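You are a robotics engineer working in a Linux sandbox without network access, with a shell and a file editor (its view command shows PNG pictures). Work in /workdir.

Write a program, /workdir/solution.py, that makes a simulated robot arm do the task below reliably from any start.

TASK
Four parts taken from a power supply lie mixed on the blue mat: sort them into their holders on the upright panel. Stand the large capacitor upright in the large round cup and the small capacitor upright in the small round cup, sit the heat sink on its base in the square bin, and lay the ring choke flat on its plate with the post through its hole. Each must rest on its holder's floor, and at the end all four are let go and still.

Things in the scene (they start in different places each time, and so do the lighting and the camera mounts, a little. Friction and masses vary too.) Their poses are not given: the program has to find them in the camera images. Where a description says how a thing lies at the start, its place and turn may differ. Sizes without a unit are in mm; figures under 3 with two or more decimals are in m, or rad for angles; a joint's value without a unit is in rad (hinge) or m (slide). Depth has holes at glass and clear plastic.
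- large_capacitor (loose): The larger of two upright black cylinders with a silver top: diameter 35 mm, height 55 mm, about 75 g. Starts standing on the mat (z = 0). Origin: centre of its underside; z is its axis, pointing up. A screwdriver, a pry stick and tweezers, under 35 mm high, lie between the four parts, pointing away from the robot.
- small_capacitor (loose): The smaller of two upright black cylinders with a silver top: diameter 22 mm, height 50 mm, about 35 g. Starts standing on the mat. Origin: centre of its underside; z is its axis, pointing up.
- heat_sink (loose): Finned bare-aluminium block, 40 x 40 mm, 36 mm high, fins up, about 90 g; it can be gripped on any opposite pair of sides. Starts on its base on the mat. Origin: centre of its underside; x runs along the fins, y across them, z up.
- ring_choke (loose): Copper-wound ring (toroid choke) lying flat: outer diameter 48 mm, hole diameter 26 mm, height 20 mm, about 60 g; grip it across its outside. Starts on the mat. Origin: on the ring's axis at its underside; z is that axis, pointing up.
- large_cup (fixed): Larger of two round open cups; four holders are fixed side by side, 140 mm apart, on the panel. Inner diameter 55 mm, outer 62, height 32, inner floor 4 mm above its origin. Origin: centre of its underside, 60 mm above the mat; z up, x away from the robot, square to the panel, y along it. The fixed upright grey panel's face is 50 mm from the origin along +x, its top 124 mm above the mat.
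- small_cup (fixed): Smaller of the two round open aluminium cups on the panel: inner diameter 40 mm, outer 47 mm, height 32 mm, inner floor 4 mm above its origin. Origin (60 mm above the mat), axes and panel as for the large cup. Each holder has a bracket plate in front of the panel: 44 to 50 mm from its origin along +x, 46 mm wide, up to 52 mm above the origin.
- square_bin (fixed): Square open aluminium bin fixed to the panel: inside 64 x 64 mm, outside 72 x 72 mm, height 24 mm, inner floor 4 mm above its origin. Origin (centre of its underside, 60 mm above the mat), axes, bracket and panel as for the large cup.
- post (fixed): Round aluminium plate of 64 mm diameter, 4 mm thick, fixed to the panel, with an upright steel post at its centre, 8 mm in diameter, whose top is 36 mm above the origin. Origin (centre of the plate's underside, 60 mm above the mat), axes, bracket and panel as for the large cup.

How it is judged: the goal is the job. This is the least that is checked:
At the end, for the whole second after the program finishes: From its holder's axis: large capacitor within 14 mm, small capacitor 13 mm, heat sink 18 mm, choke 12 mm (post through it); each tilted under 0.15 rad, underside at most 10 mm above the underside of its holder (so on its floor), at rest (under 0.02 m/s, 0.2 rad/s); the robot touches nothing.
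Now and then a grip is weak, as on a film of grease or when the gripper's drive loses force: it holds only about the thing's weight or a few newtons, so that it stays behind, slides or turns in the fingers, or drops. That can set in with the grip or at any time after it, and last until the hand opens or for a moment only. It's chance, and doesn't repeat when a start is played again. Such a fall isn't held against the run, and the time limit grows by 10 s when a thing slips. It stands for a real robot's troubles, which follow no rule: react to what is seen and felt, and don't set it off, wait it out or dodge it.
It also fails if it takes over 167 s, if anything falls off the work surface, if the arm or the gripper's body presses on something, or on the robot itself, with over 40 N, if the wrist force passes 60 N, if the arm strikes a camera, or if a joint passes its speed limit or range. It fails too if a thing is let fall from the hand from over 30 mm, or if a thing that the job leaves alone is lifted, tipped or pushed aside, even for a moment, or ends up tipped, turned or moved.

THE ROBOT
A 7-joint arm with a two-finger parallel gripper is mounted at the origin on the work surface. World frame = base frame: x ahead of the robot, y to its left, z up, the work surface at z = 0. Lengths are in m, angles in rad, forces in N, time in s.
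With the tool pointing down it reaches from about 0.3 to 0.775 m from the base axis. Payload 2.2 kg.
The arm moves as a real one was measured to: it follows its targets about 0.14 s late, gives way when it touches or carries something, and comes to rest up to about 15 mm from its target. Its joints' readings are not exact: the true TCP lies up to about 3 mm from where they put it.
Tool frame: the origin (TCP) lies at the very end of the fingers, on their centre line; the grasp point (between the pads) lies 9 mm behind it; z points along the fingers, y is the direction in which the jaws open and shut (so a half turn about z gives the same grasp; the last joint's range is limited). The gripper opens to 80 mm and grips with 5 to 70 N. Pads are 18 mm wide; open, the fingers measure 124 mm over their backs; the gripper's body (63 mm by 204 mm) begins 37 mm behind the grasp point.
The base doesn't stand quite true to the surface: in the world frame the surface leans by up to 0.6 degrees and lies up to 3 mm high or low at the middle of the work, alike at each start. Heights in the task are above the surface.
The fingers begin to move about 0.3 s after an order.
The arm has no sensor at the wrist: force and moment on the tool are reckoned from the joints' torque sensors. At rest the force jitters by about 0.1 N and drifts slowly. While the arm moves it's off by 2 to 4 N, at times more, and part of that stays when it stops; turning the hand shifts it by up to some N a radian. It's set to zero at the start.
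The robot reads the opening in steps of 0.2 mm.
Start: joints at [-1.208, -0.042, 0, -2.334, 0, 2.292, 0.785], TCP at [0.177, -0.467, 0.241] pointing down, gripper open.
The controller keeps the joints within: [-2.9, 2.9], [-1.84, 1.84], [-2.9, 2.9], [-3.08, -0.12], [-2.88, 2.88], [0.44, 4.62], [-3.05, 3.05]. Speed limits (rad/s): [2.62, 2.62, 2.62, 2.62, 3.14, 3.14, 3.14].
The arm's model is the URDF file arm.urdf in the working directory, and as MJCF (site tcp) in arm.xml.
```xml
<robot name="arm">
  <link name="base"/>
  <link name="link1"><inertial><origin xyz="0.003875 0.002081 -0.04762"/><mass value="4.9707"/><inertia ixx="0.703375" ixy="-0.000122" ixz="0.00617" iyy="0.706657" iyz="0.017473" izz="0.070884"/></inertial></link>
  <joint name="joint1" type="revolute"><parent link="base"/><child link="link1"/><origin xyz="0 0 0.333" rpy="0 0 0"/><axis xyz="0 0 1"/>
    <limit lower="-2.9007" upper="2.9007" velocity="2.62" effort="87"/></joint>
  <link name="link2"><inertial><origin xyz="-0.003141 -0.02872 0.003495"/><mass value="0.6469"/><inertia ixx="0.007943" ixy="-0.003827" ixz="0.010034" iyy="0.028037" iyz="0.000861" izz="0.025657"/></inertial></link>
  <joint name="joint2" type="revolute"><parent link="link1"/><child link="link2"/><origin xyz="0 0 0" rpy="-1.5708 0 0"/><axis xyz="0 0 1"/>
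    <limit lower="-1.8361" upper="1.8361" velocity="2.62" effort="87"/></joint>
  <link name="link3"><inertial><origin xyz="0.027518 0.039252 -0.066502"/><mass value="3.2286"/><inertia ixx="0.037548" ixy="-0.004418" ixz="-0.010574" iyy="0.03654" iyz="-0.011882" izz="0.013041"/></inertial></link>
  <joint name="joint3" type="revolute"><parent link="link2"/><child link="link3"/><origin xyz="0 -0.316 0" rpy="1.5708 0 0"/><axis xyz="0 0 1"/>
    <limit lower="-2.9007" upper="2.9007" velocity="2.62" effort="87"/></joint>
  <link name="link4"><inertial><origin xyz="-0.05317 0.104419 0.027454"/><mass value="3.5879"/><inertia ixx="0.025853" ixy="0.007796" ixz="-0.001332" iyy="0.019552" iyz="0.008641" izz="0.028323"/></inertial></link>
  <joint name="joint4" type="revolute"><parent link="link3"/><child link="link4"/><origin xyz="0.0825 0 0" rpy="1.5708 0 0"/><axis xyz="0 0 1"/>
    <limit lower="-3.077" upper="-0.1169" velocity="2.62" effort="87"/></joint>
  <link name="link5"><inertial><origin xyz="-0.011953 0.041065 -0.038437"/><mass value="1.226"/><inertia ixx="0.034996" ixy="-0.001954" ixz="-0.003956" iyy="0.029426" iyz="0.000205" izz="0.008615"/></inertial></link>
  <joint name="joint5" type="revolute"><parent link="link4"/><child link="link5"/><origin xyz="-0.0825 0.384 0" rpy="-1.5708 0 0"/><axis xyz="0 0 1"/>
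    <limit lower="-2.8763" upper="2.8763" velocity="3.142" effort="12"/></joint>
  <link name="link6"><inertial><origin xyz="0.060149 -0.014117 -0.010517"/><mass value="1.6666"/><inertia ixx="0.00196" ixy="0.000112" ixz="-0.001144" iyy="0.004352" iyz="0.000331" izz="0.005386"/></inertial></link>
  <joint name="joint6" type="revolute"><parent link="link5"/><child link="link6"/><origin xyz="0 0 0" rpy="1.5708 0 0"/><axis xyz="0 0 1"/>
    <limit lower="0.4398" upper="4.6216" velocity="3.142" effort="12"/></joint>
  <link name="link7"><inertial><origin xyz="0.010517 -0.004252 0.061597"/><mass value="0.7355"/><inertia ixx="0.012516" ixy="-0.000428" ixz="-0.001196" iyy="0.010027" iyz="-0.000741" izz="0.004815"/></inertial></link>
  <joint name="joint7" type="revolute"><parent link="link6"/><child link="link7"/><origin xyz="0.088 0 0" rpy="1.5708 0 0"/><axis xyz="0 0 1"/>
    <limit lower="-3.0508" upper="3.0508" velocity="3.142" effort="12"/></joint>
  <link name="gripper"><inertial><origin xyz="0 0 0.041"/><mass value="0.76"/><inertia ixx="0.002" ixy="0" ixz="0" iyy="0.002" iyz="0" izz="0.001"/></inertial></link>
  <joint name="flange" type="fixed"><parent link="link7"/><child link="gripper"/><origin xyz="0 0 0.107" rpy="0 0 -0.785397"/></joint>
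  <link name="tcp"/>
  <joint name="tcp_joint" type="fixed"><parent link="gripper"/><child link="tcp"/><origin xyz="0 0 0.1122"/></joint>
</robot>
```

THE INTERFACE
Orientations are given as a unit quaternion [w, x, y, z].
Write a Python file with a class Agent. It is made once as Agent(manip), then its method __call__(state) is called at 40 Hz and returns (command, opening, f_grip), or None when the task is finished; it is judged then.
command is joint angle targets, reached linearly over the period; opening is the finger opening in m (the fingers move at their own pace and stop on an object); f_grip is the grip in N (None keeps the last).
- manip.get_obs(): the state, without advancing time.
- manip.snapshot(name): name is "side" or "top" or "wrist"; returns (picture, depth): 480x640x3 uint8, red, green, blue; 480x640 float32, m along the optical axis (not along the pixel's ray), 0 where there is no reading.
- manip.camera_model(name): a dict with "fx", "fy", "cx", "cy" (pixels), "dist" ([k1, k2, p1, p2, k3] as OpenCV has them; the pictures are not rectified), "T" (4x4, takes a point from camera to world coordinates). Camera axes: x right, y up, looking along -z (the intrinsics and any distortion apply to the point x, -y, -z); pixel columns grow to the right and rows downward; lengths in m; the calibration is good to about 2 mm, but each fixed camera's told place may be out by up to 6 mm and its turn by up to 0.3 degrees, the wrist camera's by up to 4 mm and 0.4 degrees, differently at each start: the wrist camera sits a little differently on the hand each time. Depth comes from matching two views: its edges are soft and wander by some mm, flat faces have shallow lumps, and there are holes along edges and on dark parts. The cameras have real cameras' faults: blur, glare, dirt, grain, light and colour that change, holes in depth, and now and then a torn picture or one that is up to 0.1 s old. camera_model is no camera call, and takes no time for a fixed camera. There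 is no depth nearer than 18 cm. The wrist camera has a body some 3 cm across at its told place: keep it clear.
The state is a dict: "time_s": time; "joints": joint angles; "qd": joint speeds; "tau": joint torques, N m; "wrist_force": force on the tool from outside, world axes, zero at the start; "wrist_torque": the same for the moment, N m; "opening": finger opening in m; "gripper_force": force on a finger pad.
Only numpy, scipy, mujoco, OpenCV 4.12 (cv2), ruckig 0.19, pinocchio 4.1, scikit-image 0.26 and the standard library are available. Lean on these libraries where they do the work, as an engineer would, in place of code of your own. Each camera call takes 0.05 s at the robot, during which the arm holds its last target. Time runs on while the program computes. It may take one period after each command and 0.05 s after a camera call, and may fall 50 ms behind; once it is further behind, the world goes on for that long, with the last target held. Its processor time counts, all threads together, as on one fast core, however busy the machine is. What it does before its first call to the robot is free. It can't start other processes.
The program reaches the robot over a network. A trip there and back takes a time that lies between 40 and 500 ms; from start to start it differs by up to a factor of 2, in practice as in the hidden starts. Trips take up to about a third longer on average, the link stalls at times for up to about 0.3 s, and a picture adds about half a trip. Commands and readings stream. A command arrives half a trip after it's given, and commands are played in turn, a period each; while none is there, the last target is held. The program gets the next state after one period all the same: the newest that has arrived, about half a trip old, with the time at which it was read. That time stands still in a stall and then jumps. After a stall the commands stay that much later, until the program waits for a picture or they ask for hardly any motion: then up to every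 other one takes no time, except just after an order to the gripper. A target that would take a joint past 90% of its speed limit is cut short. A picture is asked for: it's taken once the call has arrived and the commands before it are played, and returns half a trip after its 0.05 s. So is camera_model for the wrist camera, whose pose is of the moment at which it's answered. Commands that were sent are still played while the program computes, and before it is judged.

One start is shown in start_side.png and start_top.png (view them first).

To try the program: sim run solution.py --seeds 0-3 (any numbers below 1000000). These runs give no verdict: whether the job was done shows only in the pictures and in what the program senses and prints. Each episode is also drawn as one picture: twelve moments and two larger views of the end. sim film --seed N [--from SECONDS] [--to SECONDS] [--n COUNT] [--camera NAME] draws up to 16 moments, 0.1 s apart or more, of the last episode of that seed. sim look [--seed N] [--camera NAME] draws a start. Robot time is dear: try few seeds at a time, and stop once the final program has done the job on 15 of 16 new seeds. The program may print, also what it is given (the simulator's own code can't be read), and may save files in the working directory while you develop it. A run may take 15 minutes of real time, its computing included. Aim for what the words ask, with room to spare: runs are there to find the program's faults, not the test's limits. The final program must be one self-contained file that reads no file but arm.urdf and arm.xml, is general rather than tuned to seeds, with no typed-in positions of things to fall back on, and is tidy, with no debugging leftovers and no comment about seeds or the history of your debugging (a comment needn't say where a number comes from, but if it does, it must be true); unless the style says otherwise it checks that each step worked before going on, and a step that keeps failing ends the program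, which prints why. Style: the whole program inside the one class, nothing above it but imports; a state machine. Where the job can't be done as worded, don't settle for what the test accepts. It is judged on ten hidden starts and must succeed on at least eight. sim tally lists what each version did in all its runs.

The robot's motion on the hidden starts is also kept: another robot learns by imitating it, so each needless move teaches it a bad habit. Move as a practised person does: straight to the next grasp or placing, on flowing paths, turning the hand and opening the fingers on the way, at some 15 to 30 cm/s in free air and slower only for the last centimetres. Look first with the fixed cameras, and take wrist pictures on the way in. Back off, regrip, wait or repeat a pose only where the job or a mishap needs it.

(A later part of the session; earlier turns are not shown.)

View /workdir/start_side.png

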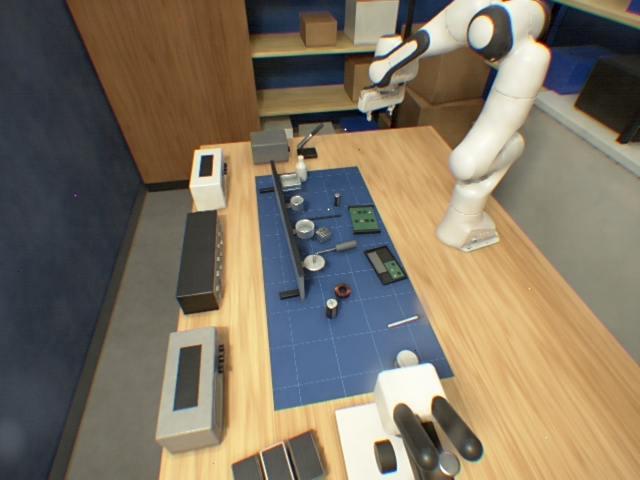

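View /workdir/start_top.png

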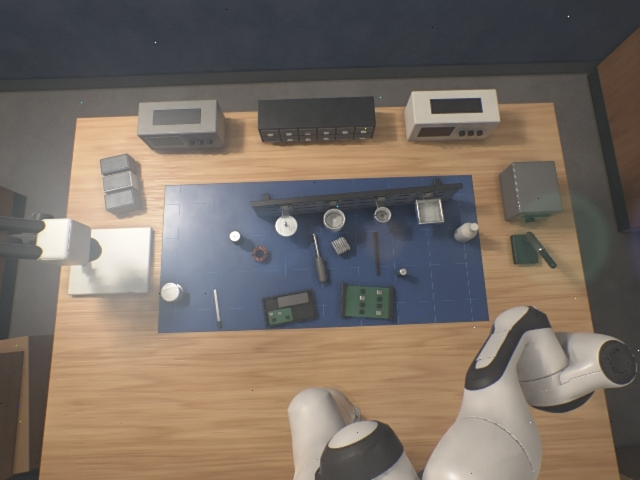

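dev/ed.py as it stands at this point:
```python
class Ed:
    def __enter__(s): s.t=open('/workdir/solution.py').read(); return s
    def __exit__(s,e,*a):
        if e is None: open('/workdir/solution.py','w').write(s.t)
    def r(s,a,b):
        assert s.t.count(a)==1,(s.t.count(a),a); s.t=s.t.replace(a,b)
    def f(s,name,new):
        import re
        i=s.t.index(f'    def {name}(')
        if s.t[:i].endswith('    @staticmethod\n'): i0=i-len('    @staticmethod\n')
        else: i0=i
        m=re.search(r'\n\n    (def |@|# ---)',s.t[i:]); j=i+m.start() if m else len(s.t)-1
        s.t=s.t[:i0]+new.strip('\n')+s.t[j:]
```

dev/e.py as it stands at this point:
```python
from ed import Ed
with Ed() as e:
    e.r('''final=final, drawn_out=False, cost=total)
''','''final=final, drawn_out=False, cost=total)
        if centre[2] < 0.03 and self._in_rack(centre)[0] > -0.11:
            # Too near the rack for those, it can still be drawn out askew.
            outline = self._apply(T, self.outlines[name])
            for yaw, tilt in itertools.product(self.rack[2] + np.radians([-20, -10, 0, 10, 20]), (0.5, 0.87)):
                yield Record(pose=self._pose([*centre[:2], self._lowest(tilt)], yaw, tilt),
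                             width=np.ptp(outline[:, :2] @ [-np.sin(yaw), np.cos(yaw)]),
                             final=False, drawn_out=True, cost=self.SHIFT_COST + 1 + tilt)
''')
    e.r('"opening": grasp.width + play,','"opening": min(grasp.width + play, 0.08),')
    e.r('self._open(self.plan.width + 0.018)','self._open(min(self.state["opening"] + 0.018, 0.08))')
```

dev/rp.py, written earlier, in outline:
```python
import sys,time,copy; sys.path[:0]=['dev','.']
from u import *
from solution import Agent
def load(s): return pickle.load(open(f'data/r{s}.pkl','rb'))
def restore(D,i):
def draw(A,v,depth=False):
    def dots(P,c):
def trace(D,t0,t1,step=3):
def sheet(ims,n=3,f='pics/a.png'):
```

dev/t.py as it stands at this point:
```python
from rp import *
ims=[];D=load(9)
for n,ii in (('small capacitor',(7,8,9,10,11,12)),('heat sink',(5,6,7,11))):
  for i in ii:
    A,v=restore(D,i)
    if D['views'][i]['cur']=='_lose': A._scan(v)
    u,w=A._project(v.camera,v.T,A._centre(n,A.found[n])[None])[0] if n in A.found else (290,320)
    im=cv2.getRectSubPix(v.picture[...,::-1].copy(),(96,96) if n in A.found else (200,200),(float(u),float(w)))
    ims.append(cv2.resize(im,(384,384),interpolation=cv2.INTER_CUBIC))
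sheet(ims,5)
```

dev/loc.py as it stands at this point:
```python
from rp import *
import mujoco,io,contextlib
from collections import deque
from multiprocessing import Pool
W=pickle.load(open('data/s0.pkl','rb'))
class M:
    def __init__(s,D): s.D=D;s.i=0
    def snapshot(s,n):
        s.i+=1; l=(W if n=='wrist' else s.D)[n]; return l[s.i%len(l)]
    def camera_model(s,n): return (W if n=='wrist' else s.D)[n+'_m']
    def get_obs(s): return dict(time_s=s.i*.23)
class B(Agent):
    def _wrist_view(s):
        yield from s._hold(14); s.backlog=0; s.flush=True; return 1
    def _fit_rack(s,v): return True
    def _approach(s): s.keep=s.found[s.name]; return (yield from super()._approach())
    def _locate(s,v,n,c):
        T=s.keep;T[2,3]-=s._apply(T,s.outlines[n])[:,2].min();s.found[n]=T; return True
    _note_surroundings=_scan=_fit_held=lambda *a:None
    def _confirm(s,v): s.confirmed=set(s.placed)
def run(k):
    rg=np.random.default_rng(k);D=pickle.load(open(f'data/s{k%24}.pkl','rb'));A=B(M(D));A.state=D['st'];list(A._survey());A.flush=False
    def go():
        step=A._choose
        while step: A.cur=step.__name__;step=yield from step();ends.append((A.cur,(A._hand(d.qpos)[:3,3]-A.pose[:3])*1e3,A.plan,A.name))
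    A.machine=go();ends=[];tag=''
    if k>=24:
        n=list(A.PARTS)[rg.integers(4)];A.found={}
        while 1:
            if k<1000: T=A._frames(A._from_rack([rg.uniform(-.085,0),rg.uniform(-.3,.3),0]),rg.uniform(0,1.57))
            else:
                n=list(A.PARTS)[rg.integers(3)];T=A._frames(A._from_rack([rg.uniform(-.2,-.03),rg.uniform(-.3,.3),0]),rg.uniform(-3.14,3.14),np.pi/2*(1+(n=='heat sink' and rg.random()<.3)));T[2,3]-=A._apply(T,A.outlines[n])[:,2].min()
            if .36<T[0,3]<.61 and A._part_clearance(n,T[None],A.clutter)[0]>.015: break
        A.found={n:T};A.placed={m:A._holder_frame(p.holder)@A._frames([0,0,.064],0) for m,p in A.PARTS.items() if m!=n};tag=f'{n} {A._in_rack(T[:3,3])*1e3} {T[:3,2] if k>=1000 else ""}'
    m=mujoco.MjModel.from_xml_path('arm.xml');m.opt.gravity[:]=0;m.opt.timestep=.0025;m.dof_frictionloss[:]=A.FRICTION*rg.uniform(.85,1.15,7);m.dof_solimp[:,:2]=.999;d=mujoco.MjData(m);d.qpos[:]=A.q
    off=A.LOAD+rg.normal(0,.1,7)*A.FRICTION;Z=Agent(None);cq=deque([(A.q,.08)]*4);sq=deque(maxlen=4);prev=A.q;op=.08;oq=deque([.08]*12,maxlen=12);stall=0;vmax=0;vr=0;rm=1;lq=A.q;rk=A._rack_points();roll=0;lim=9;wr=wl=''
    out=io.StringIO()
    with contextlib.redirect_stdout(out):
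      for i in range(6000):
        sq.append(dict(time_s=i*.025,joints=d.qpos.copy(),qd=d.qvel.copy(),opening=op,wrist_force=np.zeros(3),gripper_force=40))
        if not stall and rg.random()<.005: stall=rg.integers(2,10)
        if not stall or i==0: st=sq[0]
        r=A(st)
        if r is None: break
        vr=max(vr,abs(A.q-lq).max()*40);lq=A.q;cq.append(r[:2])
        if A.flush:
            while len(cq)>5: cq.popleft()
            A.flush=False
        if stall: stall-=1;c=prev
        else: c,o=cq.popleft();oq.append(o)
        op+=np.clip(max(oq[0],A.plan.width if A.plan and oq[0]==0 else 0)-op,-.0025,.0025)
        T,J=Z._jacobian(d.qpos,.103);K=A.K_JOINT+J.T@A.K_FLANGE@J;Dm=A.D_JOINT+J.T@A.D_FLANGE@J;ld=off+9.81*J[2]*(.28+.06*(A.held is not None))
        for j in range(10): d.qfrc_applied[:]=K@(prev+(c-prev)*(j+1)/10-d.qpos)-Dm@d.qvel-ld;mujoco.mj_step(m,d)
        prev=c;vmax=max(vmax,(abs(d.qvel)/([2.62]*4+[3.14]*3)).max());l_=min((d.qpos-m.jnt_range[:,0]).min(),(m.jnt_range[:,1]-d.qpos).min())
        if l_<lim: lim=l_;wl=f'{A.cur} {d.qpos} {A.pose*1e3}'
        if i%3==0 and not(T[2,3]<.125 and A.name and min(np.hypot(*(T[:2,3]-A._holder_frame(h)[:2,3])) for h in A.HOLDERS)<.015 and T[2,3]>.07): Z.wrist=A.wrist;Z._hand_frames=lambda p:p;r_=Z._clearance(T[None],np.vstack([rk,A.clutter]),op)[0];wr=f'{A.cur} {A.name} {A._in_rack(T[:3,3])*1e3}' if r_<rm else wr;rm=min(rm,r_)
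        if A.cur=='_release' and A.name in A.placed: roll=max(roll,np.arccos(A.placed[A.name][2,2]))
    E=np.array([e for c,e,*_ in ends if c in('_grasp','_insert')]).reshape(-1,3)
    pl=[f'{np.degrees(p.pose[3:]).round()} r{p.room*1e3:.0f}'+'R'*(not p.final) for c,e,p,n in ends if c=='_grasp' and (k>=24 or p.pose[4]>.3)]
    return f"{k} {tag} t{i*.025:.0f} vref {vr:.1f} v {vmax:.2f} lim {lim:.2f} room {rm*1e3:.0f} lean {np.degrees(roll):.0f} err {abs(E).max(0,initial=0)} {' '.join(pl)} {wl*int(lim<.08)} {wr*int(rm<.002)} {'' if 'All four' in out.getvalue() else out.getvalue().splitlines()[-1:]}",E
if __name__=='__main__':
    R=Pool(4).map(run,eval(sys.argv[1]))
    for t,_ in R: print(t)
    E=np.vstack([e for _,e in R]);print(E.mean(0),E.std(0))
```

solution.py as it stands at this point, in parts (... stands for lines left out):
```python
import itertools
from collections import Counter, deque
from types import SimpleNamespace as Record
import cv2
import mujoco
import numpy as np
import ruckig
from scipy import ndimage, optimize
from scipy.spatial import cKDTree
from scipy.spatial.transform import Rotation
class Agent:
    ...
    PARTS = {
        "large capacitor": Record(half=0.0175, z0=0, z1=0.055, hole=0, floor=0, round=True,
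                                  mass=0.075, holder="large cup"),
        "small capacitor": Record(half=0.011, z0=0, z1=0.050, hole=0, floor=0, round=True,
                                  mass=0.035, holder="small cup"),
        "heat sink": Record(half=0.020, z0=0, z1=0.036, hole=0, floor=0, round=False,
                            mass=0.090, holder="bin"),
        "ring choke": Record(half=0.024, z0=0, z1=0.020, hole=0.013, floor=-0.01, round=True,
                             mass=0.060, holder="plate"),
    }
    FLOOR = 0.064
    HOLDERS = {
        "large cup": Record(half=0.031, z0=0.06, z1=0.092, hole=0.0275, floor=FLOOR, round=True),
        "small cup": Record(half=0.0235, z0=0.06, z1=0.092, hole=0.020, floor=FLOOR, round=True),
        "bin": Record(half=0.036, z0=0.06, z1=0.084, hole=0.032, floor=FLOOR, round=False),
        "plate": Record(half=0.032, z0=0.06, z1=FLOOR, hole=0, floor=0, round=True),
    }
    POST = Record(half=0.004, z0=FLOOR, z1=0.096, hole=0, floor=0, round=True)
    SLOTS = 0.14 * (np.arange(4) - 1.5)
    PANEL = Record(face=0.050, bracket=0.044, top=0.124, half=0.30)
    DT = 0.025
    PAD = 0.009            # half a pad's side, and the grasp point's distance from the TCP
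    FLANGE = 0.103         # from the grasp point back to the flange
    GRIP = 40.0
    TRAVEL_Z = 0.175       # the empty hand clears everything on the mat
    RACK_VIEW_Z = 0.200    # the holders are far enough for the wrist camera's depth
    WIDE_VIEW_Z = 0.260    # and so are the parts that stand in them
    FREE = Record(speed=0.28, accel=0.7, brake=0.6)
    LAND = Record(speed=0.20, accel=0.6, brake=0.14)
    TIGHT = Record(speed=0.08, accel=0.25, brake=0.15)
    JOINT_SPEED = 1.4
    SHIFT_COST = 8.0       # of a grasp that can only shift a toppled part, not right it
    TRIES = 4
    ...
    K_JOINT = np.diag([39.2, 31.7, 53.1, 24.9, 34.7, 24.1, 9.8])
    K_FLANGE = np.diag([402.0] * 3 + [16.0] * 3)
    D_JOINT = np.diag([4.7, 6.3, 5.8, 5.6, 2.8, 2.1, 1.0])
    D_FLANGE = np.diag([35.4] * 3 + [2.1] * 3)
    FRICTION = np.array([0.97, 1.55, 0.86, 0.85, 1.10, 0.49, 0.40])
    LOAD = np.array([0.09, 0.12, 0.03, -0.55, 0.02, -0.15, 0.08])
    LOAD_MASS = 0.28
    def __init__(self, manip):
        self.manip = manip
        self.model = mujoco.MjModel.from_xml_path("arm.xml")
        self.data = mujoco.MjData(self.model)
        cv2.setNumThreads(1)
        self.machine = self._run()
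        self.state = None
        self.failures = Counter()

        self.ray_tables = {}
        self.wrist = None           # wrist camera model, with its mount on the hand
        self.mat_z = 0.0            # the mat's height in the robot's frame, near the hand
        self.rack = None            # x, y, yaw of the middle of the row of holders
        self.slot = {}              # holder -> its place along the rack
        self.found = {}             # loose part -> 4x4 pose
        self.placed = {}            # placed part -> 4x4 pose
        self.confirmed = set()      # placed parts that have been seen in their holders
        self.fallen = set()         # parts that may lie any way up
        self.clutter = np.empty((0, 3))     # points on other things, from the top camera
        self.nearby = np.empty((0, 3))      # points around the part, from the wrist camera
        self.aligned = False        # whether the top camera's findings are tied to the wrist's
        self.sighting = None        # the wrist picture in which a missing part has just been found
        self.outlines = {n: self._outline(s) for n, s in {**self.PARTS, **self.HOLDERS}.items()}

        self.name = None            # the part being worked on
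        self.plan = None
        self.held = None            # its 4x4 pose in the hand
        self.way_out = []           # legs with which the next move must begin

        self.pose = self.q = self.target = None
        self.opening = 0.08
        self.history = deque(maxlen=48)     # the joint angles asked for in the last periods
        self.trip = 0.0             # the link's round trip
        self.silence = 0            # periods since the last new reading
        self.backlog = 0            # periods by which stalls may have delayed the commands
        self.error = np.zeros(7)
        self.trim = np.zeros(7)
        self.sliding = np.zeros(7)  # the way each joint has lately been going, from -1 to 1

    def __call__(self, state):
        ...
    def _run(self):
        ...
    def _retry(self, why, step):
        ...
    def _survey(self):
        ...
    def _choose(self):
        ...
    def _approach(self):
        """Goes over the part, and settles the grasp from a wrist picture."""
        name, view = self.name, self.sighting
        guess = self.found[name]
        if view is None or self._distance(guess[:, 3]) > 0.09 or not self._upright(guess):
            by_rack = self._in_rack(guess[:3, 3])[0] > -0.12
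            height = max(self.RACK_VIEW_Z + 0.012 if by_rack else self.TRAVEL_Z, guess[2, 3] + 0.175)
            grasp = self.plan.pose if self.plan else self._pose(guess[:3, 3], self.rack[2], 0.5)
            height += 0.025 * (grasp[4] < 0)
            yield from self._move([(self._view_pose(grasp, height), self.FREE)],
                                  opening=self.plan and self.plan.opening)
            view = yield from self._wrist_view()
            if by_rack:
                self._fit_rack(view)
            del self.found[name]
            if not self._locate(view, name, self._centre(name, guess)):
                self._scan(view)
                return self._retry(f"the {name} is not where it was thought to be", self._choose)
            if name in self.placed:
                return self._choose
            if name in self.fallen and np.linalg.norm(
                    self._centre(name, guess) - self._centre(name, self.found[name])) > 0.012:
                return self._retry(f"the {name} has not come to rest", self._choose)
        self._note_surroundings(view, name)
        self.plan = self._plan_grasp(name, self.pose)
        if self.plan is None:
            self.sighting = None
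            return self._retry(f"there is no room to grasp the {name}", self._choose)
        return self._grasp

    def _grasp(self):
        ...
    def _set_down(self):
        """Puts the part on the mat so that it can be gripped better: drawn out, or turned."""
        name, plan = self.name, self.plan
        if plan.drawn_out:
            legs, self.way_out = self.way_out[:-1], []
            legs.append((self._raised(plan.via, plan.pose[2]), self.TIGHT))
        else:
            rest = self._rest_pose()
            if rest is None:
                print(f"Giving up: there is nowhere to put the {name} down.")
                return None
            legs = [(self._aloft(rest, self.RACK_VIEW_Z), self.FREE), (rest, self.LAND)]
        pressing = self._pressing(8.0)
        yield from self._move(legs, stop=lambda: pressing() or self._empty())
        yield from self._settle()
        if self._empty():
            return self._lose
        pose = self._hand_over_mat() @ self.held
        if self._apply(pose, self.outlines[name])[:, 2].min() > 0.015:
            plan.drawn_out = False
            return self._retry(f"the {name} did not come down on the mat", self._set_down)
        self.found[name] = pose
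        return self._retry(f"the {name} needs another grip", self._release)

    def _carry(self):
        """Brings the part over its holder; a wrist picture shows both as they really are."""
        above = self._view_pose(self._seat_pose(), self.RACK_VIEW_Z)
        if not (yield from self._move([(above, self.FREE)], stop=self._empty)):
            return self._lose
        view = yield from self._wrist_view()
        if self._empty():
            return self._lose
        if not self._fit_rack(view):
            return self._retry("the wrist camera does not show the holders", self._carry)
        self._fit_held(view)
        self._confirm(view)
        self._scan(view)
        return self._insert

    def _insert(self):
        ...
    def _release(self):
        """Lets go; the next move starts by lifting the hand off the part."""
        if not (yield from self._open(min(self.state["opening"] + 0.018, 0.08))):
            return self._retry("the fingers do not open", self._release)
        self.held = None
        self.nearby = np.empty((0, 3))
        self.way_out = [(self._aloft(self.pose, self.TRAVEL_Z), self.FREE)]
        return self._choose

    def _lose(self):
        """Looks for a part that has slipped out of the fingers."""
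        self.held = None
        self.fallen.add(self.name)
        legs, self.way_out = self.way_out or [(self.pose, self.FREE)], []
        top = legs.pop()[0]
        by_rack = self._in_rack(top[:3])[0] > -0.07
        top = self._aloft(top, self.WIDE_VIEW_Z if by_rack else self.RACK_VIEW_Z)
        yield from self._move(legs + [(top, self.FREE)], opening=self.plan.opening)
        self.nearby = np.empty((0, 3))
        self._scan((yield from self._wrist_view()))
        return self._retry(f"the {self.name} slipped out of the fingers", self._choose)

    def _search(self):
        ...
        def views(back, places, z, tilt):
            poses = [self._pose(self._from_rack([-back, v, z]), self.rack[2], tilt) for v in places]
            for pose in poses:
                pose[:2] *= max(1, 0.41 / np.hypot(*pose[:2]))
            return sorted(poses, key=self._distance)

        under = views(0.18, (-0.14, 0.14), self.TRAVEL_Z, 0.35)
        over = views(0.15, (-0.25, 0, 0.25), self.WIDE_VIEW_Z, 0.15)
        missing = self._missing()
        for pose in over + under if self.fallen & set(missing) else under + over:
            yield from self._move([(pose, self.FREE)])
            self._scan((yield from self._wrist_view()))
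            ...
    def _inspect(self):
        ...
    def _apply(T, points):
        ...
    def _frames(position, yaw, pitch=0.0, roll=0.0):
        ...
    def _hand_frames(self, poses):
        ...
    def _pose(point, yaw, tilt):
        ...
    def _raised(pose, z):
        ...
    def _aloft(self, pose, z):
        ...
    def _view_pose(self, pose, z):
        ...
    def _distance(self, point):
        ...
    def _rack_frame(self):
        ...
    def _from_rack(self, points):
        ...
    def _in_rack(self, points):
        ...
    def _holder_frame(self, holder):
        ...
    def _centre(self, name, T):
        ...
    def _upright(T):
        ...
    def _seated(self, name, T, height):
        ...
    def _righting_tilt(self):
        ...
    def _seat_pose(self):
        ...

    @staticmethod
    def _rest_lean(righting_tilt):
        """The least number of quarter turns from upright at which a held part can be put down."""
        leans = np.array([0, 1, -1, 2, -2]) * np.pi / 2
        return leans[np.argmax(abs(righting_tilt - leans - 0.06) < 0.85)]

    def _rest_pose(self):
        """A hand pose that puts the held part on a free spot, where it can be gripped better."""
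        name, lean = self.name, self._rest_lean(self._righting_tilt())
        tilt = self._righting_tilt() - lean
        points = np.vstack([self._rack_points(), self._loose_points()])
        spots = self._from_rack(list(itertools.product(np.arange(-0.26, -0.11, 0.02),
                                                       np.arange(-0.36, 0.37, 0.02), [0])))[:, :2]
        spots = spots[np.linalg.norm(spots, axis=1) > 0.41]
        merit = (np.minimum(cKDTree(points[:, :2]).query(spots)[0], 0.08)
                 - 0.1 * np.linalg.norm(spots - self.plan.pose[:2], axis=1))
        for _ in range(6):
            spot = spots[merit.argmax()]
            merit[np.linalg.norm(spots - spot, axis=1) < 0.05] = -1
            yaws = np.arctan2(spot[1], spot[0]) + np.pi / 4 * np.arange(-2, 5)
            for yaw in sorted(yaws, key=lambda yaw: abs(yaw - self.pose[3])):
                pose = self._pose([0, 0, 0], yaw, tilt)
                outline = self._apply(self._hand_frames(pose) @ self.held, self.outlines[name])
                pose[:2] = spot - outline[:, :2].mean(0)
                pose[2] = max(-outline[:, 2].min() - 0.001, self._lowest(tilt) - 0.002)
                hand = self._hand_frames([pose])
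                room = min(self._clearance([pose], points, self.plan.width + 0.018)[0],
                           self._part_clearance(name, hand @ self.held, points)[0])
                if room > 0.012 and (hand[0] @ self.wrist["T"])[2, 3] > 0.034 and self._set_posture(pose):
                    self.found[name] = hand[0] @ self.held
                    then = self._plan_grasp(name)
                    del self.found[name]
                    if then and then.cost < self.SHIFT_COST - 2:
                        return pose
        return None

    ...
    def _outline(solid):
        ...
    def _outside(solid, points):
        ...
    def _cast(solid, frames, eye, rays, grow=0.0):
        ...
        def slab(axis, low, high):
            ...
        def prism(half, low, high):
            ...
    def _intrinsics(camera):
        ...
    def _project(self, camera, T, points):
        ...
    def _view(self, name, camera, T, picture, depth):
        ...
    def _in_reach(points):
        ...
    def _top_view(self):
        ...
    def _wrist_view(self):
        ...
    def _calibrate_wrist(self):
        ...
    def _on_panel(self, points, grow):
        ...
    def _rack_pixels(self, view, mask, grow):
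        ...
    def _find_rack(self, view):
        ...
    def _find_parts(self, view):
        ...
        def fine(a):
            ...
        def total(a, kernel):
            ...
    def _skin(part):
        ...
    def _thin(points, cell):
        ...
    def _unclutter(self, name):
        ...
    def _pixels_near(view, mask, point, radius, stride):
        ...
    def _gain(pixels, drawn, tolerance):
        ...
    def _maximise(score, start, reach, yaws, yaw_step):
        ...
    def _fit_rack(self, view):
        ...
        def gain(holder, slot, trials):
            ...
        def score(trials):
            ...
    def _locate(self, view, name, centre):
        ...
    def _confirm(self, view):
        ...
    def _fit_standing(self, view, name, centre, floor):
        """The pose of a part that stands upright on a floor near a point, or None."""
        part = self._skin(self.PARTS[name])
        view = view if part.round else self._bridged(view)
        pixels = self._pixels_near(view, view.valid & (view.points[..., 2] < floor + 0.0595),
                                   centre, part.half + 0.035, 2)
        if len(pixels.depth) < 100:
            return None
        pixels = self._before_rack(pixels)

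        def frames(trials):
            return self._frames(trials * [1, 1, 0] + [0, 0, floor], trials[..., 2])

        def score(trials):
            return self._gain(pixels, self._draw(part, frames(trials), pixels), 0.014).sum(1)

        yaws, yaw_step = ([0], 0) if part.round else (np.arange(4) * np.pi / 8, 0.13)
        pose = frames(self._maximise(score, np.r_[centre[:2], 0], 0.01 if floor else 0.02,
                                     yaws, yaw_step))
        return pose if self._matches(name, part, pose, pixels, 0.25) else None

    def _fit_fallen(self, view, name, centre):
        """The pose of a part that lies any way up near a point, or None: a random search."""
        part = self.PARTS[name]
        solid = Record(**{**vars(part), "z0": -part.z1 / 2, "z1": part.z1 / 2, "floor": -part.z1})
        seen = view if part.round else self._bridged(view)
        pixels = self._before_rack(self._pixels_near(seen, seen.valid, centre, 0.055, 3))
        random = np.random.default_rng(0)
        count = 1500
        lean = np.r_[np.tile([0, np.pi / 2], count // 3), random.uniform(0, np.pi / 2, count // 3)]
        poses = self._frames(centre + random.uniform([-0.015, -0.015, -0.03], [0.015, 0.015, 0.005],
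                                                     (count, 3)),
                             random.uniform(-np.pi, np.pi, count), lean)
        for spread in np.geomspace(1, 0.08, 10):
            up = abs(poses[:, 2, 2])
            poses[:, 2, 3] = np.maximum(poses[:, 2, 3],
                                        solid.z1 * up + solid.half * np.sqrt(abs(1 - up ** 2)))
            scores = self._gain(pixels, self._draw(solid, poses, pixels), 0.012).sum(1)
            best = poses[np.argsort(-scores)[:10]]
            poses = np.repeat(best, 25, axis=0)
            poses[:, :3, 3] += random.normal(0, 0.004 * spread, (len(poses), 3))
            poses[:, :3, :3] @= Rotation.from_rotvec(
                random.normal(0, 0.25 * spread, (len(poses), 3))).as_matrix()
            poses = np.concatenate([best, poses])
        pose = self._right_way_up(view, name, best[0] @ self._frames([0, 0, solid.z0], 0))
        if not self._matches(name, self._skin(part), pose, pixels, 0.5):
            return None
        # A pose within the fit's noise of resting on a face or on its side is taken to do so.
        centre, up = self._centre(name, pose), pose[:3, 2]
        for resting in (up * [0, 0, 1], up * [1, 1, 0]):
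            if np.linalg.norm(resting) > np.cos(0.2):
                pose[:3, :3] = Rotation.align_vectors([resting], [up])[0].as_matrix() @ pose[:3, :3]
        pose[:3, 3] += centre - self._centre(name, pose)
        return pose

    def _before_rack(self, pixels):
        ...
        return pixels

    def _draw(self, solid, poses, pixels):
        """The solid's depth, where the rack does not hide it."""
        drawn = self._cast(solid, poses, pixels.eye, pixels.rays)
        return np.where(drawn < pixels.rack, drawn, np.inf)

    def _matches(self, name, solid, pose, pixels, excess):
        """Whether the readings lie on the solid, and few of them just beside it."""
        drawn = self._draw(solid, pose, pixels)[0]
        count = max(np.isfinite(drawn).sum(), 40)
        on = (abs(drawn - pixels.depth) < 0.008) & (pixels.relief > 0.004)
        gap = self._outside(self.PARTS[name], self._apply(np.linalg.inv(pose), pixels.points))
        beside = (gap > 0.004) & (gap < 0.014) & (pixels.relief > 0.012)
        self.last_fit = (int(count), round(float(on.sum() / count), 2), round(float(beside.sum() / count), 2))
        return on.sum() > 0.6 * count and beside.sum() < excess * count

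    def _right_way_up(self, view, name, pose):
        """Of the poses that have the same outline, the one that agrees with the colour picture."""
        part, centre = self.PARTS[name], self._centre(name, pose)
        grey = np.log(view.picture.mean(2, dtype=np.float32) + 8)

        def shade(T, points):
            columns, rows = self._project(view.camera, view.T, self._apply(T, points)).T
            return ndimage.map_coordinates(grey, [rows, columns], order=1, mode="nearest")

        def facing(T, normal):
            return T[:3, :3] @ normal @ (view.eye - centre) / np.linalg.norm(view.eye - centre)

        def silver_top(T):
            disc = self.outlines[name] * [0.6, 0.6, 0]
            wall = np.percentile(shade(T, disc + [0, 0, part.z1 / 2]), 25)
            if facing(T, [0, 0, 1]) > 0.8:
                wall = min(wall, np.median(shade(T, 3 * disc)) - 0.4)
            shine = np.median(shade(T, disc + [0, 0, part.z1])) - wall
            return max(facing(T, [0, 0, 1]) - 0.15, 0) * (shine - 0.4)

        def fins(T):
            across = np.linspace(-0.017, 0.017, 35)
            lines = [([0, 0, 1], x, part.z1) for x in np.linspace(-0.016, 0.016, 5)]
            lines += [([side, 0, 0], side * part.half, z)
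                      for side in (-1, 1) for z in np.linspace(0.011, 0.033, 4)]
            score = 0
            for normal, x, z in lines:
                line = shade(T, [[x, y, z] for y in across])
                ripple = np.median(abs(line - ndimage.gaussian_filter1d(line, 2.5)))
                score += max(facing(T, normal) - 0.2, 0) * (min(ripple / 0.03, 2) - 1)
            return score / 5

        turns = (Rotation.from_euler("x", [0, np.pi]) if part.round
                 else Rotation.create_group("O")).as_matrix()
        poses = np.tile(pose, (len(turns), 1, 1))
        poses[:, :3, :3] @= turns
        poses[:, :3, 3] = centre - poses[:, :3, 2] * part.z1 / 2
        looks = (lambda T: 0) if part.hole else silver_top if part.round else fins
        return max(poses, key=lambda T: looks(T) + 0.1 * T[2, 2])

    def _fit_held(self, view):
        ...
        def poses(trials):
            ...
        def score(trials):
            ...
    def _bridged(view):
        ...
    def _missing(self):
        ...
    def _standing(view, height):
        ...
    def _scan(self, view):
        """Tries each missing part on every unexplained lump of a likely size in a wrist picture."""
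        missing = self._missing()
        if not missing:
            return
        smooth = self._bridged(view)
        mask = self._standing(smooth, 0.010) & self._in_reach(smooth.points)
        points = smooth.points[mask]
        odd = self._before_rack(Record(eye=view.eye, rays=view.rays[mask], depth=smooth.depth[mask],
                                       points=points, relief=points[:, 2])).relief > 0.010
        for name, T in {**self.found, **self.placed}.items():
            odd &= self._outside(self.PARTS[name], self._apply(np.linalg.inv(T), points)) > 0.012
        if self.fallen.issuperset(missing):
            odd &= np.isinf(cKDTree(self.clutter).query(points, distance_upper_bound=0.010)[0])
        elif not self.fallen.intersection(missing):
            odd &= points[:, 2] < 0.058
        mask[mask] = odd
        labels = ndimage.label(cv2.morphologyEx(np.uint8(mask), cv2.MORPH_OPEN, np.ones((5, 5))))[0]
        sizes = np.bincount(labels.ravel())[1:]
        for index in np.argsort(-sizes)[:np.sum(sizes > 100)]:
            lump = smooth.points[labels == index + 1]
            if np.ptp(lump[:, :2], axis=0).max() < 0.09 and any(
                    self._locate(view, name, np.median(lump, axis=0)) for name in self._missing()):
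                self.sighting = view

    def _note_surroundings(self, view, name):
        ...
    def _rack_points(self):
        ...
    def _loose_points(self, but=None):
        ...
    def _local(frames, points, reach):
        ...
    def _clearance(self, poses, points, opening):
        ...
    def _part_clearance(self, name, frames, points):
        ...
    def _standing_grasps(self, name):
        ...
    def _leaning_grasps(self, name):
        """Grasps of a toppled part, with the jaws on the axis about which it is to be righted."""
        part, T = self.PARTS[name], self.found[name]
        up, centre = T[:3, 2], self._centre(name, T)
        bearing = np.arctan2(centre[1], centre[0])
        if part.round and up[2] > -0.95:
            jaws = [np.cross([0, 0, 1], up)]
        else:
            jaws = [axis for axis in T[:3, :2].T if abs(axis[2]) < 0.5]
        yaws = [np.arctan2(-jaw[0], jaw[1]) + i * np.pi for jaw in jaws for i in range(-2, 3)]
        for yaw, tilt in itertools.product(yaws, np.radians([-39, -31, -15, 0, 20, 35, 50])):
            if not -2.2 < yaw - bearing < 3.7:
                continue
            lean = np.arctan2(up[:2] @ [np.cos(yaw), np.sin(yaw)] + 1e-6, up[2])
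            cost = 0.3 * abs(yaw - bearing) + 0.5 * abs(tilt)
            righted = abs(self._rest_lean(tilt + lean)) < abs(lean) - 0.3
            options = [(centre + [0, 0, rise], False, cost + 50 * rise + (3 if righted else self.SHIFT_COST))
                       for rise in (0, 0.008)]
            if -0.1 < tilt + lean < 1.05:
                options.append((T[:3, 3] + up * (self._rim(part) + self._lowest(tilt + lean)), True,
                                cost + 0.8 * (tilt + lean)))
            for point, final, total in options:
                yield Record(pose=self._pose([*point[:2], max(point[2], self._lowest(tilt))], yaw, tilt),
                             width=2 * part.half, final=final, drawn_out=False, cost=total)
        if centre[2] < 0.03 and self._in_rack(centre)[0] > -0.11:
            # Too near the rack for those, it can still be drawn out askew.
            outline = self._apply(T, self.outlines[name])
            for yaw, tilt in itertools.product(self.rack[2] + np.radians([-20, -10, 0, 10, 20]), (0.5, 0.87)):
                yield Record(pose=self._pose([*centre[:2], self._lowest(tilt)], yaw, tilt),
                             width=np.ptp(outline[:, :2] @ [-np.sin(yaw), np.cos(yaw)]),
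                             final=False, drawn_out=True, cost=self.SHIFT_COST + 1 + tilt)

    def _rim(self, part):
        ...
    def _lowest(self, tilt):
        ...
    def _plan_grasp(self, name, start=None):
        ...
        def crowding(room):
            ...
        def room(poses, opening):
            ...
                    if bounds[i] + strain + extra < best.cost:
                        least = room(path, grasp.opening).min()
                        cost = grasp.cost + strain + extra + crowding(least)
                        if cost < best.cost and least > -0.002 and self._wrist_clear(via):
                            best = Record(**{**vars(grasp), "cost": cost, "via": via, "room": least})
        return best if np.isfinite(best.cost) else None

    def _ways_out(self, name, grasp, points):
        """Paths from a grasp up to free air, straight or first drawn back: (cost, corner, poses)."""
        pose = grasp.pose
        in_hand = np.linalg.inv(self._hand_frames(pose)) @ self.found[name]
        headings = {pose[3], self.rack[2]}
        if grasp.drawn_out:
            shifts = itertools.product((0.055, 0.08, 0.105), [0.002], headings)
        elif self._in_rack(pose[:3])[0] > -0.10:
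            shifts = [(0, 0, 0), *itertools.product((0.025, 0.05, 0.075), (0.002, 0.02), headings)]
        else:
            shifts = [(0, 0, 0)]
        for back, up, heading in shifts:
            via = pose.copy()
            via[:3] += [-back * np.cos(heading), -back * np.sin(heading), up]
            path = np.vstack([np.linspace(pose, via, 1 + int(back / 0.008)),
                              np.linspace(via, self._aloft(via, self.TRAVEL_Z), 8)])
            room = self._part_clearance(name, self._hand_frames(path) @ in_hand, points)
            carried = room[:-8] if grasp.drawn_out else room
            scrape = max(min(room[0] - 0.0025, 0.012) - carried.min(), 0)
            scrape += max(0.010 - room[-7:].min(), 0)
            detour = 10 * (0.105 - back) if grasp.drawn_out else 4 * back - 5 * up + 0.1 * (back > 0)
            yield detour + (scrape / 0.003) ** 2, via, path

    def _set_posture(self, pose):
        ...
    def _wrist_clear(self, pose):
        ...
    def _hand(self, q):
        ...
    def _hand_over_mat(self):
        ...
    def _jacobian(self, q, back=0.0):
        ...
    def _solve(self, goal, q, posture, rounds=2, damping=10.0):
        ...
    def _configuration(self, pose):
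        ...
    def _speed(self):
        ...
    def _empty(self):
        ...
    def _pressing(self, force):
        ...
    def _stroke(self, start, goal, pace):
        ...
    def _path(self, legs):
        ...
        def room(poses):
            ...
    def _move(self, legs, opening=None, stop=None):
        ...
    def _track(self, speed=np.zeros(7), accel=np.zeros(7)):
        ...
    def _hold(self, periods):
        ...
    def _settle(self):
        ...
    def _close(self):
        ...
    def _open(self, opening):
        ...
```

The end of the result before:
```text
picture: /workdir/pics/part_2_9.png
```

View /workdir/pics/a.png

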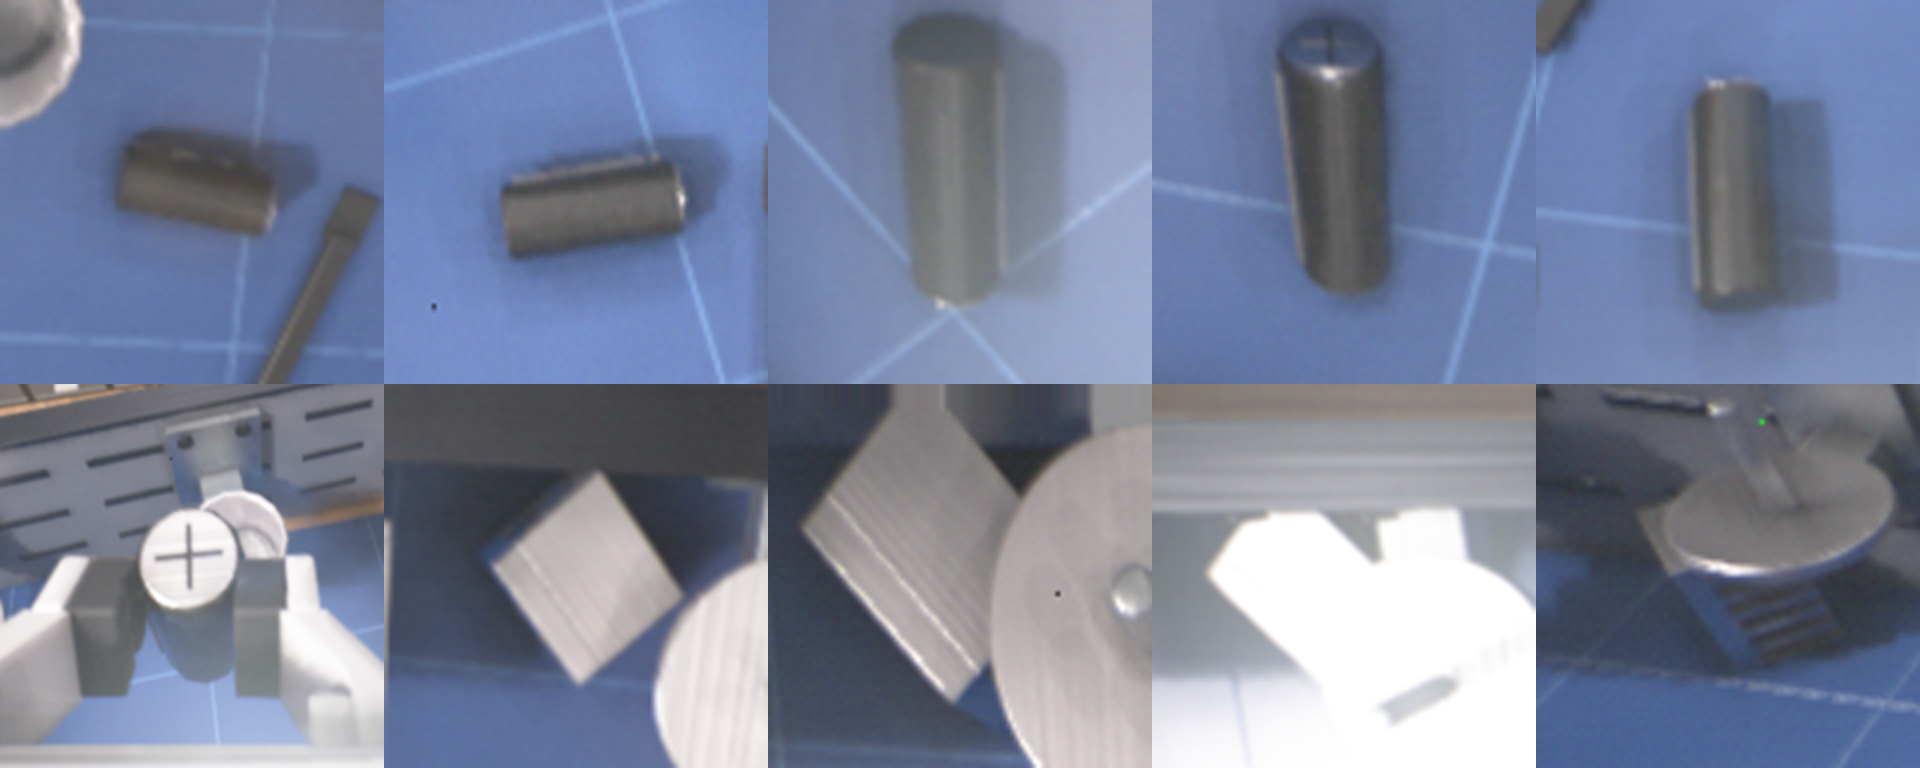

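```bash
cd /workdir; cat > dev/e.py <<'E'
from ed import Ed
with Ed() as e:
    e.r('''            if not self._locate(view, name, self._centre(name, guess)):''','''            if not self._locate(view, name, self._centre(name, guess), guess[:3, 2]):''')
    e.f('_locate','''
    def _locate(self, view, name, centre, up=(0, 0, 1)):
        """Finds a part near a point in a wrist picture, and records it as loose or as placed."""
        fallen = name in self.fallen
        pose = self._fit_standing(view, name, centre, self.FLOOR * (fallen and centre[2] > 0.06))
        if fallen and (pose is None or not self._upright(self._right_way_up(view, name, pose))):
            pose = self._fit_toppled(view, name, centre, up)
        if pose is None or (fallen and not self._plausible(view, name, pose)):
            return False
        if self._upright(pose) and self._seated(name, pose, 0.005):
            self.placed[name] = pose
            self.confirmed.add(name)
            return True
        self.found[name] = pose
        if not fallen:
            self._unclutter(name)
        elif self.PARTS[name].hole and pose[2, 2] < 0.5:
            # A ring on its edge can be laid flat either way.
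            flipped = pose @ self._frames([0, 0, self.PARTS[name].z1], 0, np.pi)
            self.found[name] = min(pose, flipped, key=lambda T: self._grasp_cost(name, T))
        return True

    def _plausible(self, view, name, pose):
        """Whether a fallen part could be here: supported, not in other things, of its colour."""
        part, centre = self.PARTS[name], self._centre(name, pose)
        over_holder = any(np.hypot(*(self._holder_frame(holder)[:2, 3] - centre[:2])) < solid.half + 0.012
                          for holder, solid in self.HOLDERS.items())
        lowest = self._apply(pose, self.outlines[name])[:, 2].min()
        inside = self._outside(part, self._apply(np.linalg.inv(pose), self.clutter)) < 0
        on = np.isfinite(self._cast(part, pose, view.eye, view.rays[::3, ::3].reshape(-1, 3))[0])
        red, green, _ = view.picture[::3, ::3].reshape(-1, 3)[on].T + 8.0
        copper = np.sum(red > 1.2 * green) > 0.15 * on.sum()
        return (lowest < (0.10 if over_holder else 0.02) and inside.sum() < 25
                and (copper or not part.hole))
''')
    e.r("def _fit_fallen(self, view, name, centre):","def _fit_toppled(self, view, name, centre, up):")
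    e.r('''            up = abs(poses[:, 2, 2])
            poses[:, 2, 3] = np.maximum(poses[:, 2, 3],
                                        solid.z1 * up + solid.half * np.sqrt(abs(1 - up ** 2)))''','''            erect = abs(poses[:, 2, 2])
            poses[:, 2, 3] = np.maximum(poses[:, 2, 3],
                                        solid.z1 * erect + solid.half * np.sqrt(abs(1 - erect ** 2)))''')
    e.r("self._frames([0, 0, solid.z0], 0))","self._frames([0, 0, solid.z0], 0), up)")
    e.r("self._skin(part), pose, pixels, 0.5)","self._skin(part), pose, pixels, 0.7, 0.4)")
    e.r("part, pose, pixels, 0.25)","part, pose, pixels, 0.7 if name in self.fallen else 0.6, 0.25)")
    e.r("pixels, excess):","pixels, share, excess):")
    e.r("on.sum() > 0.6 * count","on.sum() > share * count")
    e.r("def _right_way_up(self, view, name, pose):","def _right_way_up(self, view, name, pose, expected=(0, 0, 1)):")
    e.r("grey = np.log(view.picture.mean(2, dtype=np.float32) + 8)","red = np.log(view.picture[..., 0] + np.float32(8))\n        glints = cv2.morphologyEx(cv2.GaussianBlur(red, (3, 3), 0.6), cv2.MORPH_TOPHAT, np.ones((5, 5)))")
    e.r("def shade(T, points):","def shade(T, points, picture=red):")
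    e.r("map_coordinates(grey,","map_coordinates(picture,")
    a=e.t.index("        def silver_top(T):");b=e.t.index("        def fins(T):")
    e.t=e.t[:a]+'''        def silver_top(T):
            # Facing up, the top is bright; facing sideways it mirrors the mat, but its rim glints.
            ring, top = self.outlines[name] * [1, 1, 0], np.array([0, 0, part.z1])
            if T[2, 2] > 0.5:
                shine = np.median(shade(T, 0.6 * ring + top)) - np.percentile(shade(T, 3 * ring + top), 25)
                return shine - 0.25
            if T[2, 2] < -0.5:
                return 0
            rim = ring[ring @ T[2, :3] > 0.75 * part.half]
            return max(shade(T, rim + top + [0, 0, z], glints).max() for z in np.linspace(-0.002, 0.003, 6))

'''+e.t[b:]
    e.r('''        looks = (lambda T: 0) if part.hole else silver_top if part.round else fins
        return max(poses, key=lambda T: looks(T) + 0.1 * T[2, 2])''','''        looks = (lambda T: T[2, 2]) if part.hole else silver_top if part.round else fins
        return max(poses, key=lambda T: looks(T) + 0.03 * T[:3, 2] @ expected)''')
    e.r("for rise in (0, 0.008)]","for rise in (0, 0.008, 0.016)]")
    e.r('''                    self.found[name] = hand[0] @ self.held
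                    then = self._plan_grasp(name)
                    del self.found[name]
                    if then and then.cost < self.SHIFT_COST - 2:
                        return pose
''','''                    if self._grasp_cost(name, hand[0] @ self.held) < self.SHIFT_COST - 2:
                        return pose
''')
    e.r('''    def _rest_pose(self):
        """A hand pose that puts the held part on a free spot, where it can be gripped better."""
        name, lean = self.name, self._rest_lean(self._righting_tilt())
        tilt = self._righting_tilt() - lean
''','''    def _rest_pose(self, lean):
        """A hand pose that puts the held part on a free spot, where it can be gripped better."""
        name, tilt = self.name, np.clip(self._righting_tilt() - lean, -0.66, 0.95)
''')
    e.r('''            rest = self._rest_pose()
''','''            lean = self._rest_lean(self._righting_tilt())
            rest = self._rest_pose(lean)
            if rest is None and abs(self._righting_tilt() - lean) > 0.5:
                rest = self._rest_pose(lean + np.copysign(np.pi / 2, self._righting_tilt() - lean))
''')
    e.r('''    def _ways_out(''','''    def _grasp_cost(self, name, T):
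        """The cost of the best grasp, were the part at this pose."""
        found, self.found = self.found, {**self.found, name: T}
        plan = self._plan_grasp(name)
        self.found = found
        return plan.cost if plan else np.inf

    def _ways_out(''')
    e.r('''        self.nearby = np.empty((0, 3))
        self._scan((yield from self._wrist_view()))
''','''        yield from self._open(self.plan.opening)
        self.nearby = np.empty((0, 3))
        view = yield from self._wrist_view()
        self._fit_rack(view)
        self._scan(view)
''')
    e.r('''            self._scan((yield from self._wrist_view()))
            if self._missing''','''            view = yield from self._wrist_view()
            self._fit_rack(view)
            self._scan(view)
            if self._missing''')
    e.r('''            odd &= np.isinf(cKDTree(self.clutter).query(points, distance_upper_bound=0.010)[0])''','''            squash = [1, 1, 0.3]
            odd &= np.isinf(cKDTree(self.clutter * squash).query(points * squash, distance_upper_bound=0.008)[0])''')
E
python dev/e.py; sed -i 's/def _locate(s,v,n,c)/def _locate(s,v,n,c,u=0)/' dev/loc.py; cat > dev/t.py <<'E'
from rp import *
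ims=[]
for s in map(int,sys.argv[1:]):
  D=load(s)
  for i,V in enumerate(D['views']):
    A,v=restore(D,i);A._fit_rack(v)
    for n in A.fallen:
        if n in A.placed or (n==A.name and A.held is not None): continue
        A.found.pop(n,0);t=time.process_time();A._scan(v);T={**A.found,**A.placed}.get(n)
        print(s,i,V['cur'],n,n in A.placed,T is not None and (A._in_rack(A._centre(n,T))*1e3,T[:3,2],A.last_fit),'%.2f'%(time.process_time()-t))
    if V['cur'] in('_lose','_search','_inspect') or (V['cur']=='_approach' and A.name in A.fallen):
        im=draw(A,v);cv2.putText(im,f'{s} {i} {V["cur"]} {A.name}',(5,460),0,.8,(0,255,255),2);ims.append(im)
sheet(ims[:12])
E
cp dev/t.py dev/fall.py; python dev/t.py 9 17
```

```text
9 2 _lose ring choke False False 0.22
9 3 _approach ring choke False (array([26.1, 67.5, 85.5]), array([-1., -0., -0.]), (148, 0.72, 0.01)) 0.22
9 4 _approach ring choke False (array([-181.5,  -40. ,   24. ]), array([ 0.9,  0.5, -0. ]), (228, 0.84, 0.02)) 0.23
9 5 _lose heat sink False (array([ 20.2, 118.4,  20. ]), array([-0.7, -0.7,  0. ]), (157, 0.75, 0.07)) 0.13
9 5 _lose ring choke False (array([-181.9,  -42.2,   24.1]), array([ 0.9,  0.4, -0. ]), (134, 0.85, 0.03)) 0.12
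9 6 _approach heat sink False (array([ 20.2, 117.9,  20. ]), array([0.7, 0.7, 0. ]), (254, 0.84, 0.07)) 0.18
9 6 _approach ring choke False (array([-182.2,  -43.4,   24. ]), array([ 0.8,  0.5, -0. ]), (172, 0.82, 0.02)) 0.14
9 7 _lose heat sink False (array([-331.8,    5.7,   21.8]), array([-1. ,  0.3,  0. ]), (40, 0.82, 0.1)) 0.32
9 7 _lose ring choke False (array([-183. ,  -40.6,   24.1]), array([ 0.9,  0.5, -0. ]), (105, 0.83, 0.06)) 0.16
9 7 _lose small capacitor False (array([ 21.1, 116.5,  30.4]), array([0.1, 1. , 0. ]), (79, 0.9, 0.35)) 0.09
9 8 _approach heat sink False False 0.26
9 8 _approach ring choke False (array([-182.1,  -41.6,   24. ]), array([ 0.8,  0.5, -0. ]), (40, 0.65, 0.07)) 0.49
9 8 _approach small capacitor False (array([ -77.3, -131. ,   11. ]), array([-0.1, -1. , -0. ]), (40, 0.65, 0.07)) 0.30
9 9 _approach heat sink False False 0.21
9 9 _approach ring choke False False 0.37
9 9 _approach small capacitor False (array([-118.1, -335.9,   11.1]), array([-0.6, -0.8, -0. ]), (97, 0.84, 0.38)) 0.49
9 10 _approach heat sink False False 0.03
9 10 _approach ring choke False False 0.02
9 10 _approach small capacitor False (array([-180.1, -237.5,   11.1]), array([-0.2,  1. ,  0. ]), (190, 0.96, 0.01)) 0.13
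9 11 _approach heat sink False (array([ 23.5, 117.7,  20.2]), array([ 0.7, -0.7,  0. ]), (73, 0.75, 0.07)) 0.27
9 11 _approach ring choke False (array([-180.2,  -41.6,   24.1]), array([0.9, 0.5, 0. ]), (232, 0.83, 0.01)) 0.20
9 11 _approach small capacitor False (array([-240.3, -202.2,   11.1]), array([1. , 0.2, 0. ]), (143, 0.96, 0.0)) 0.10
9 12 _carry heat sink False (array([ 22.8, 115.1,  21.2]), array([0.7, 0.7, 0. ]), (98, 0.88, 0.09)) 0.17
9 12 _carry ring choke False False 0.02
9 13 _approach heat sink False False 0.42
9 13 _approach ring choke False (array([-183.1,  -44.5,   24. ]), array([ 0.8,  0.5, -0. ]), (139, 0.14, 0.05)) 0.66
17 1 _lose ring choke False (array([-223.6, -312.2,   10. ]), array([0., 0., 1.]), (414, 0.82, 0.0)) 0.03
17 2 _approach ring choke False False 0.42
17 3 _carry ring choke False (array([-223.6, -312.1,   10. ]), array([0., 0., 1.]), (172, 0.8, 0.02)) 0.35
17 4 _lose heat sink True (array([  -6.7, -200.4,   82. ]), array([ 0., -0.,  1.]), (550, 0.99, 0.0)) 0.07
17 4 _lose ring choke False False 0.16
17 5 _carry ring choke False False 0.37
17 6 _approach ring choke False (array([-223.4, -312.5,   10. ]), array([0., 0., 1.]), (696, 0.85, 0.0)) 0.03
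```

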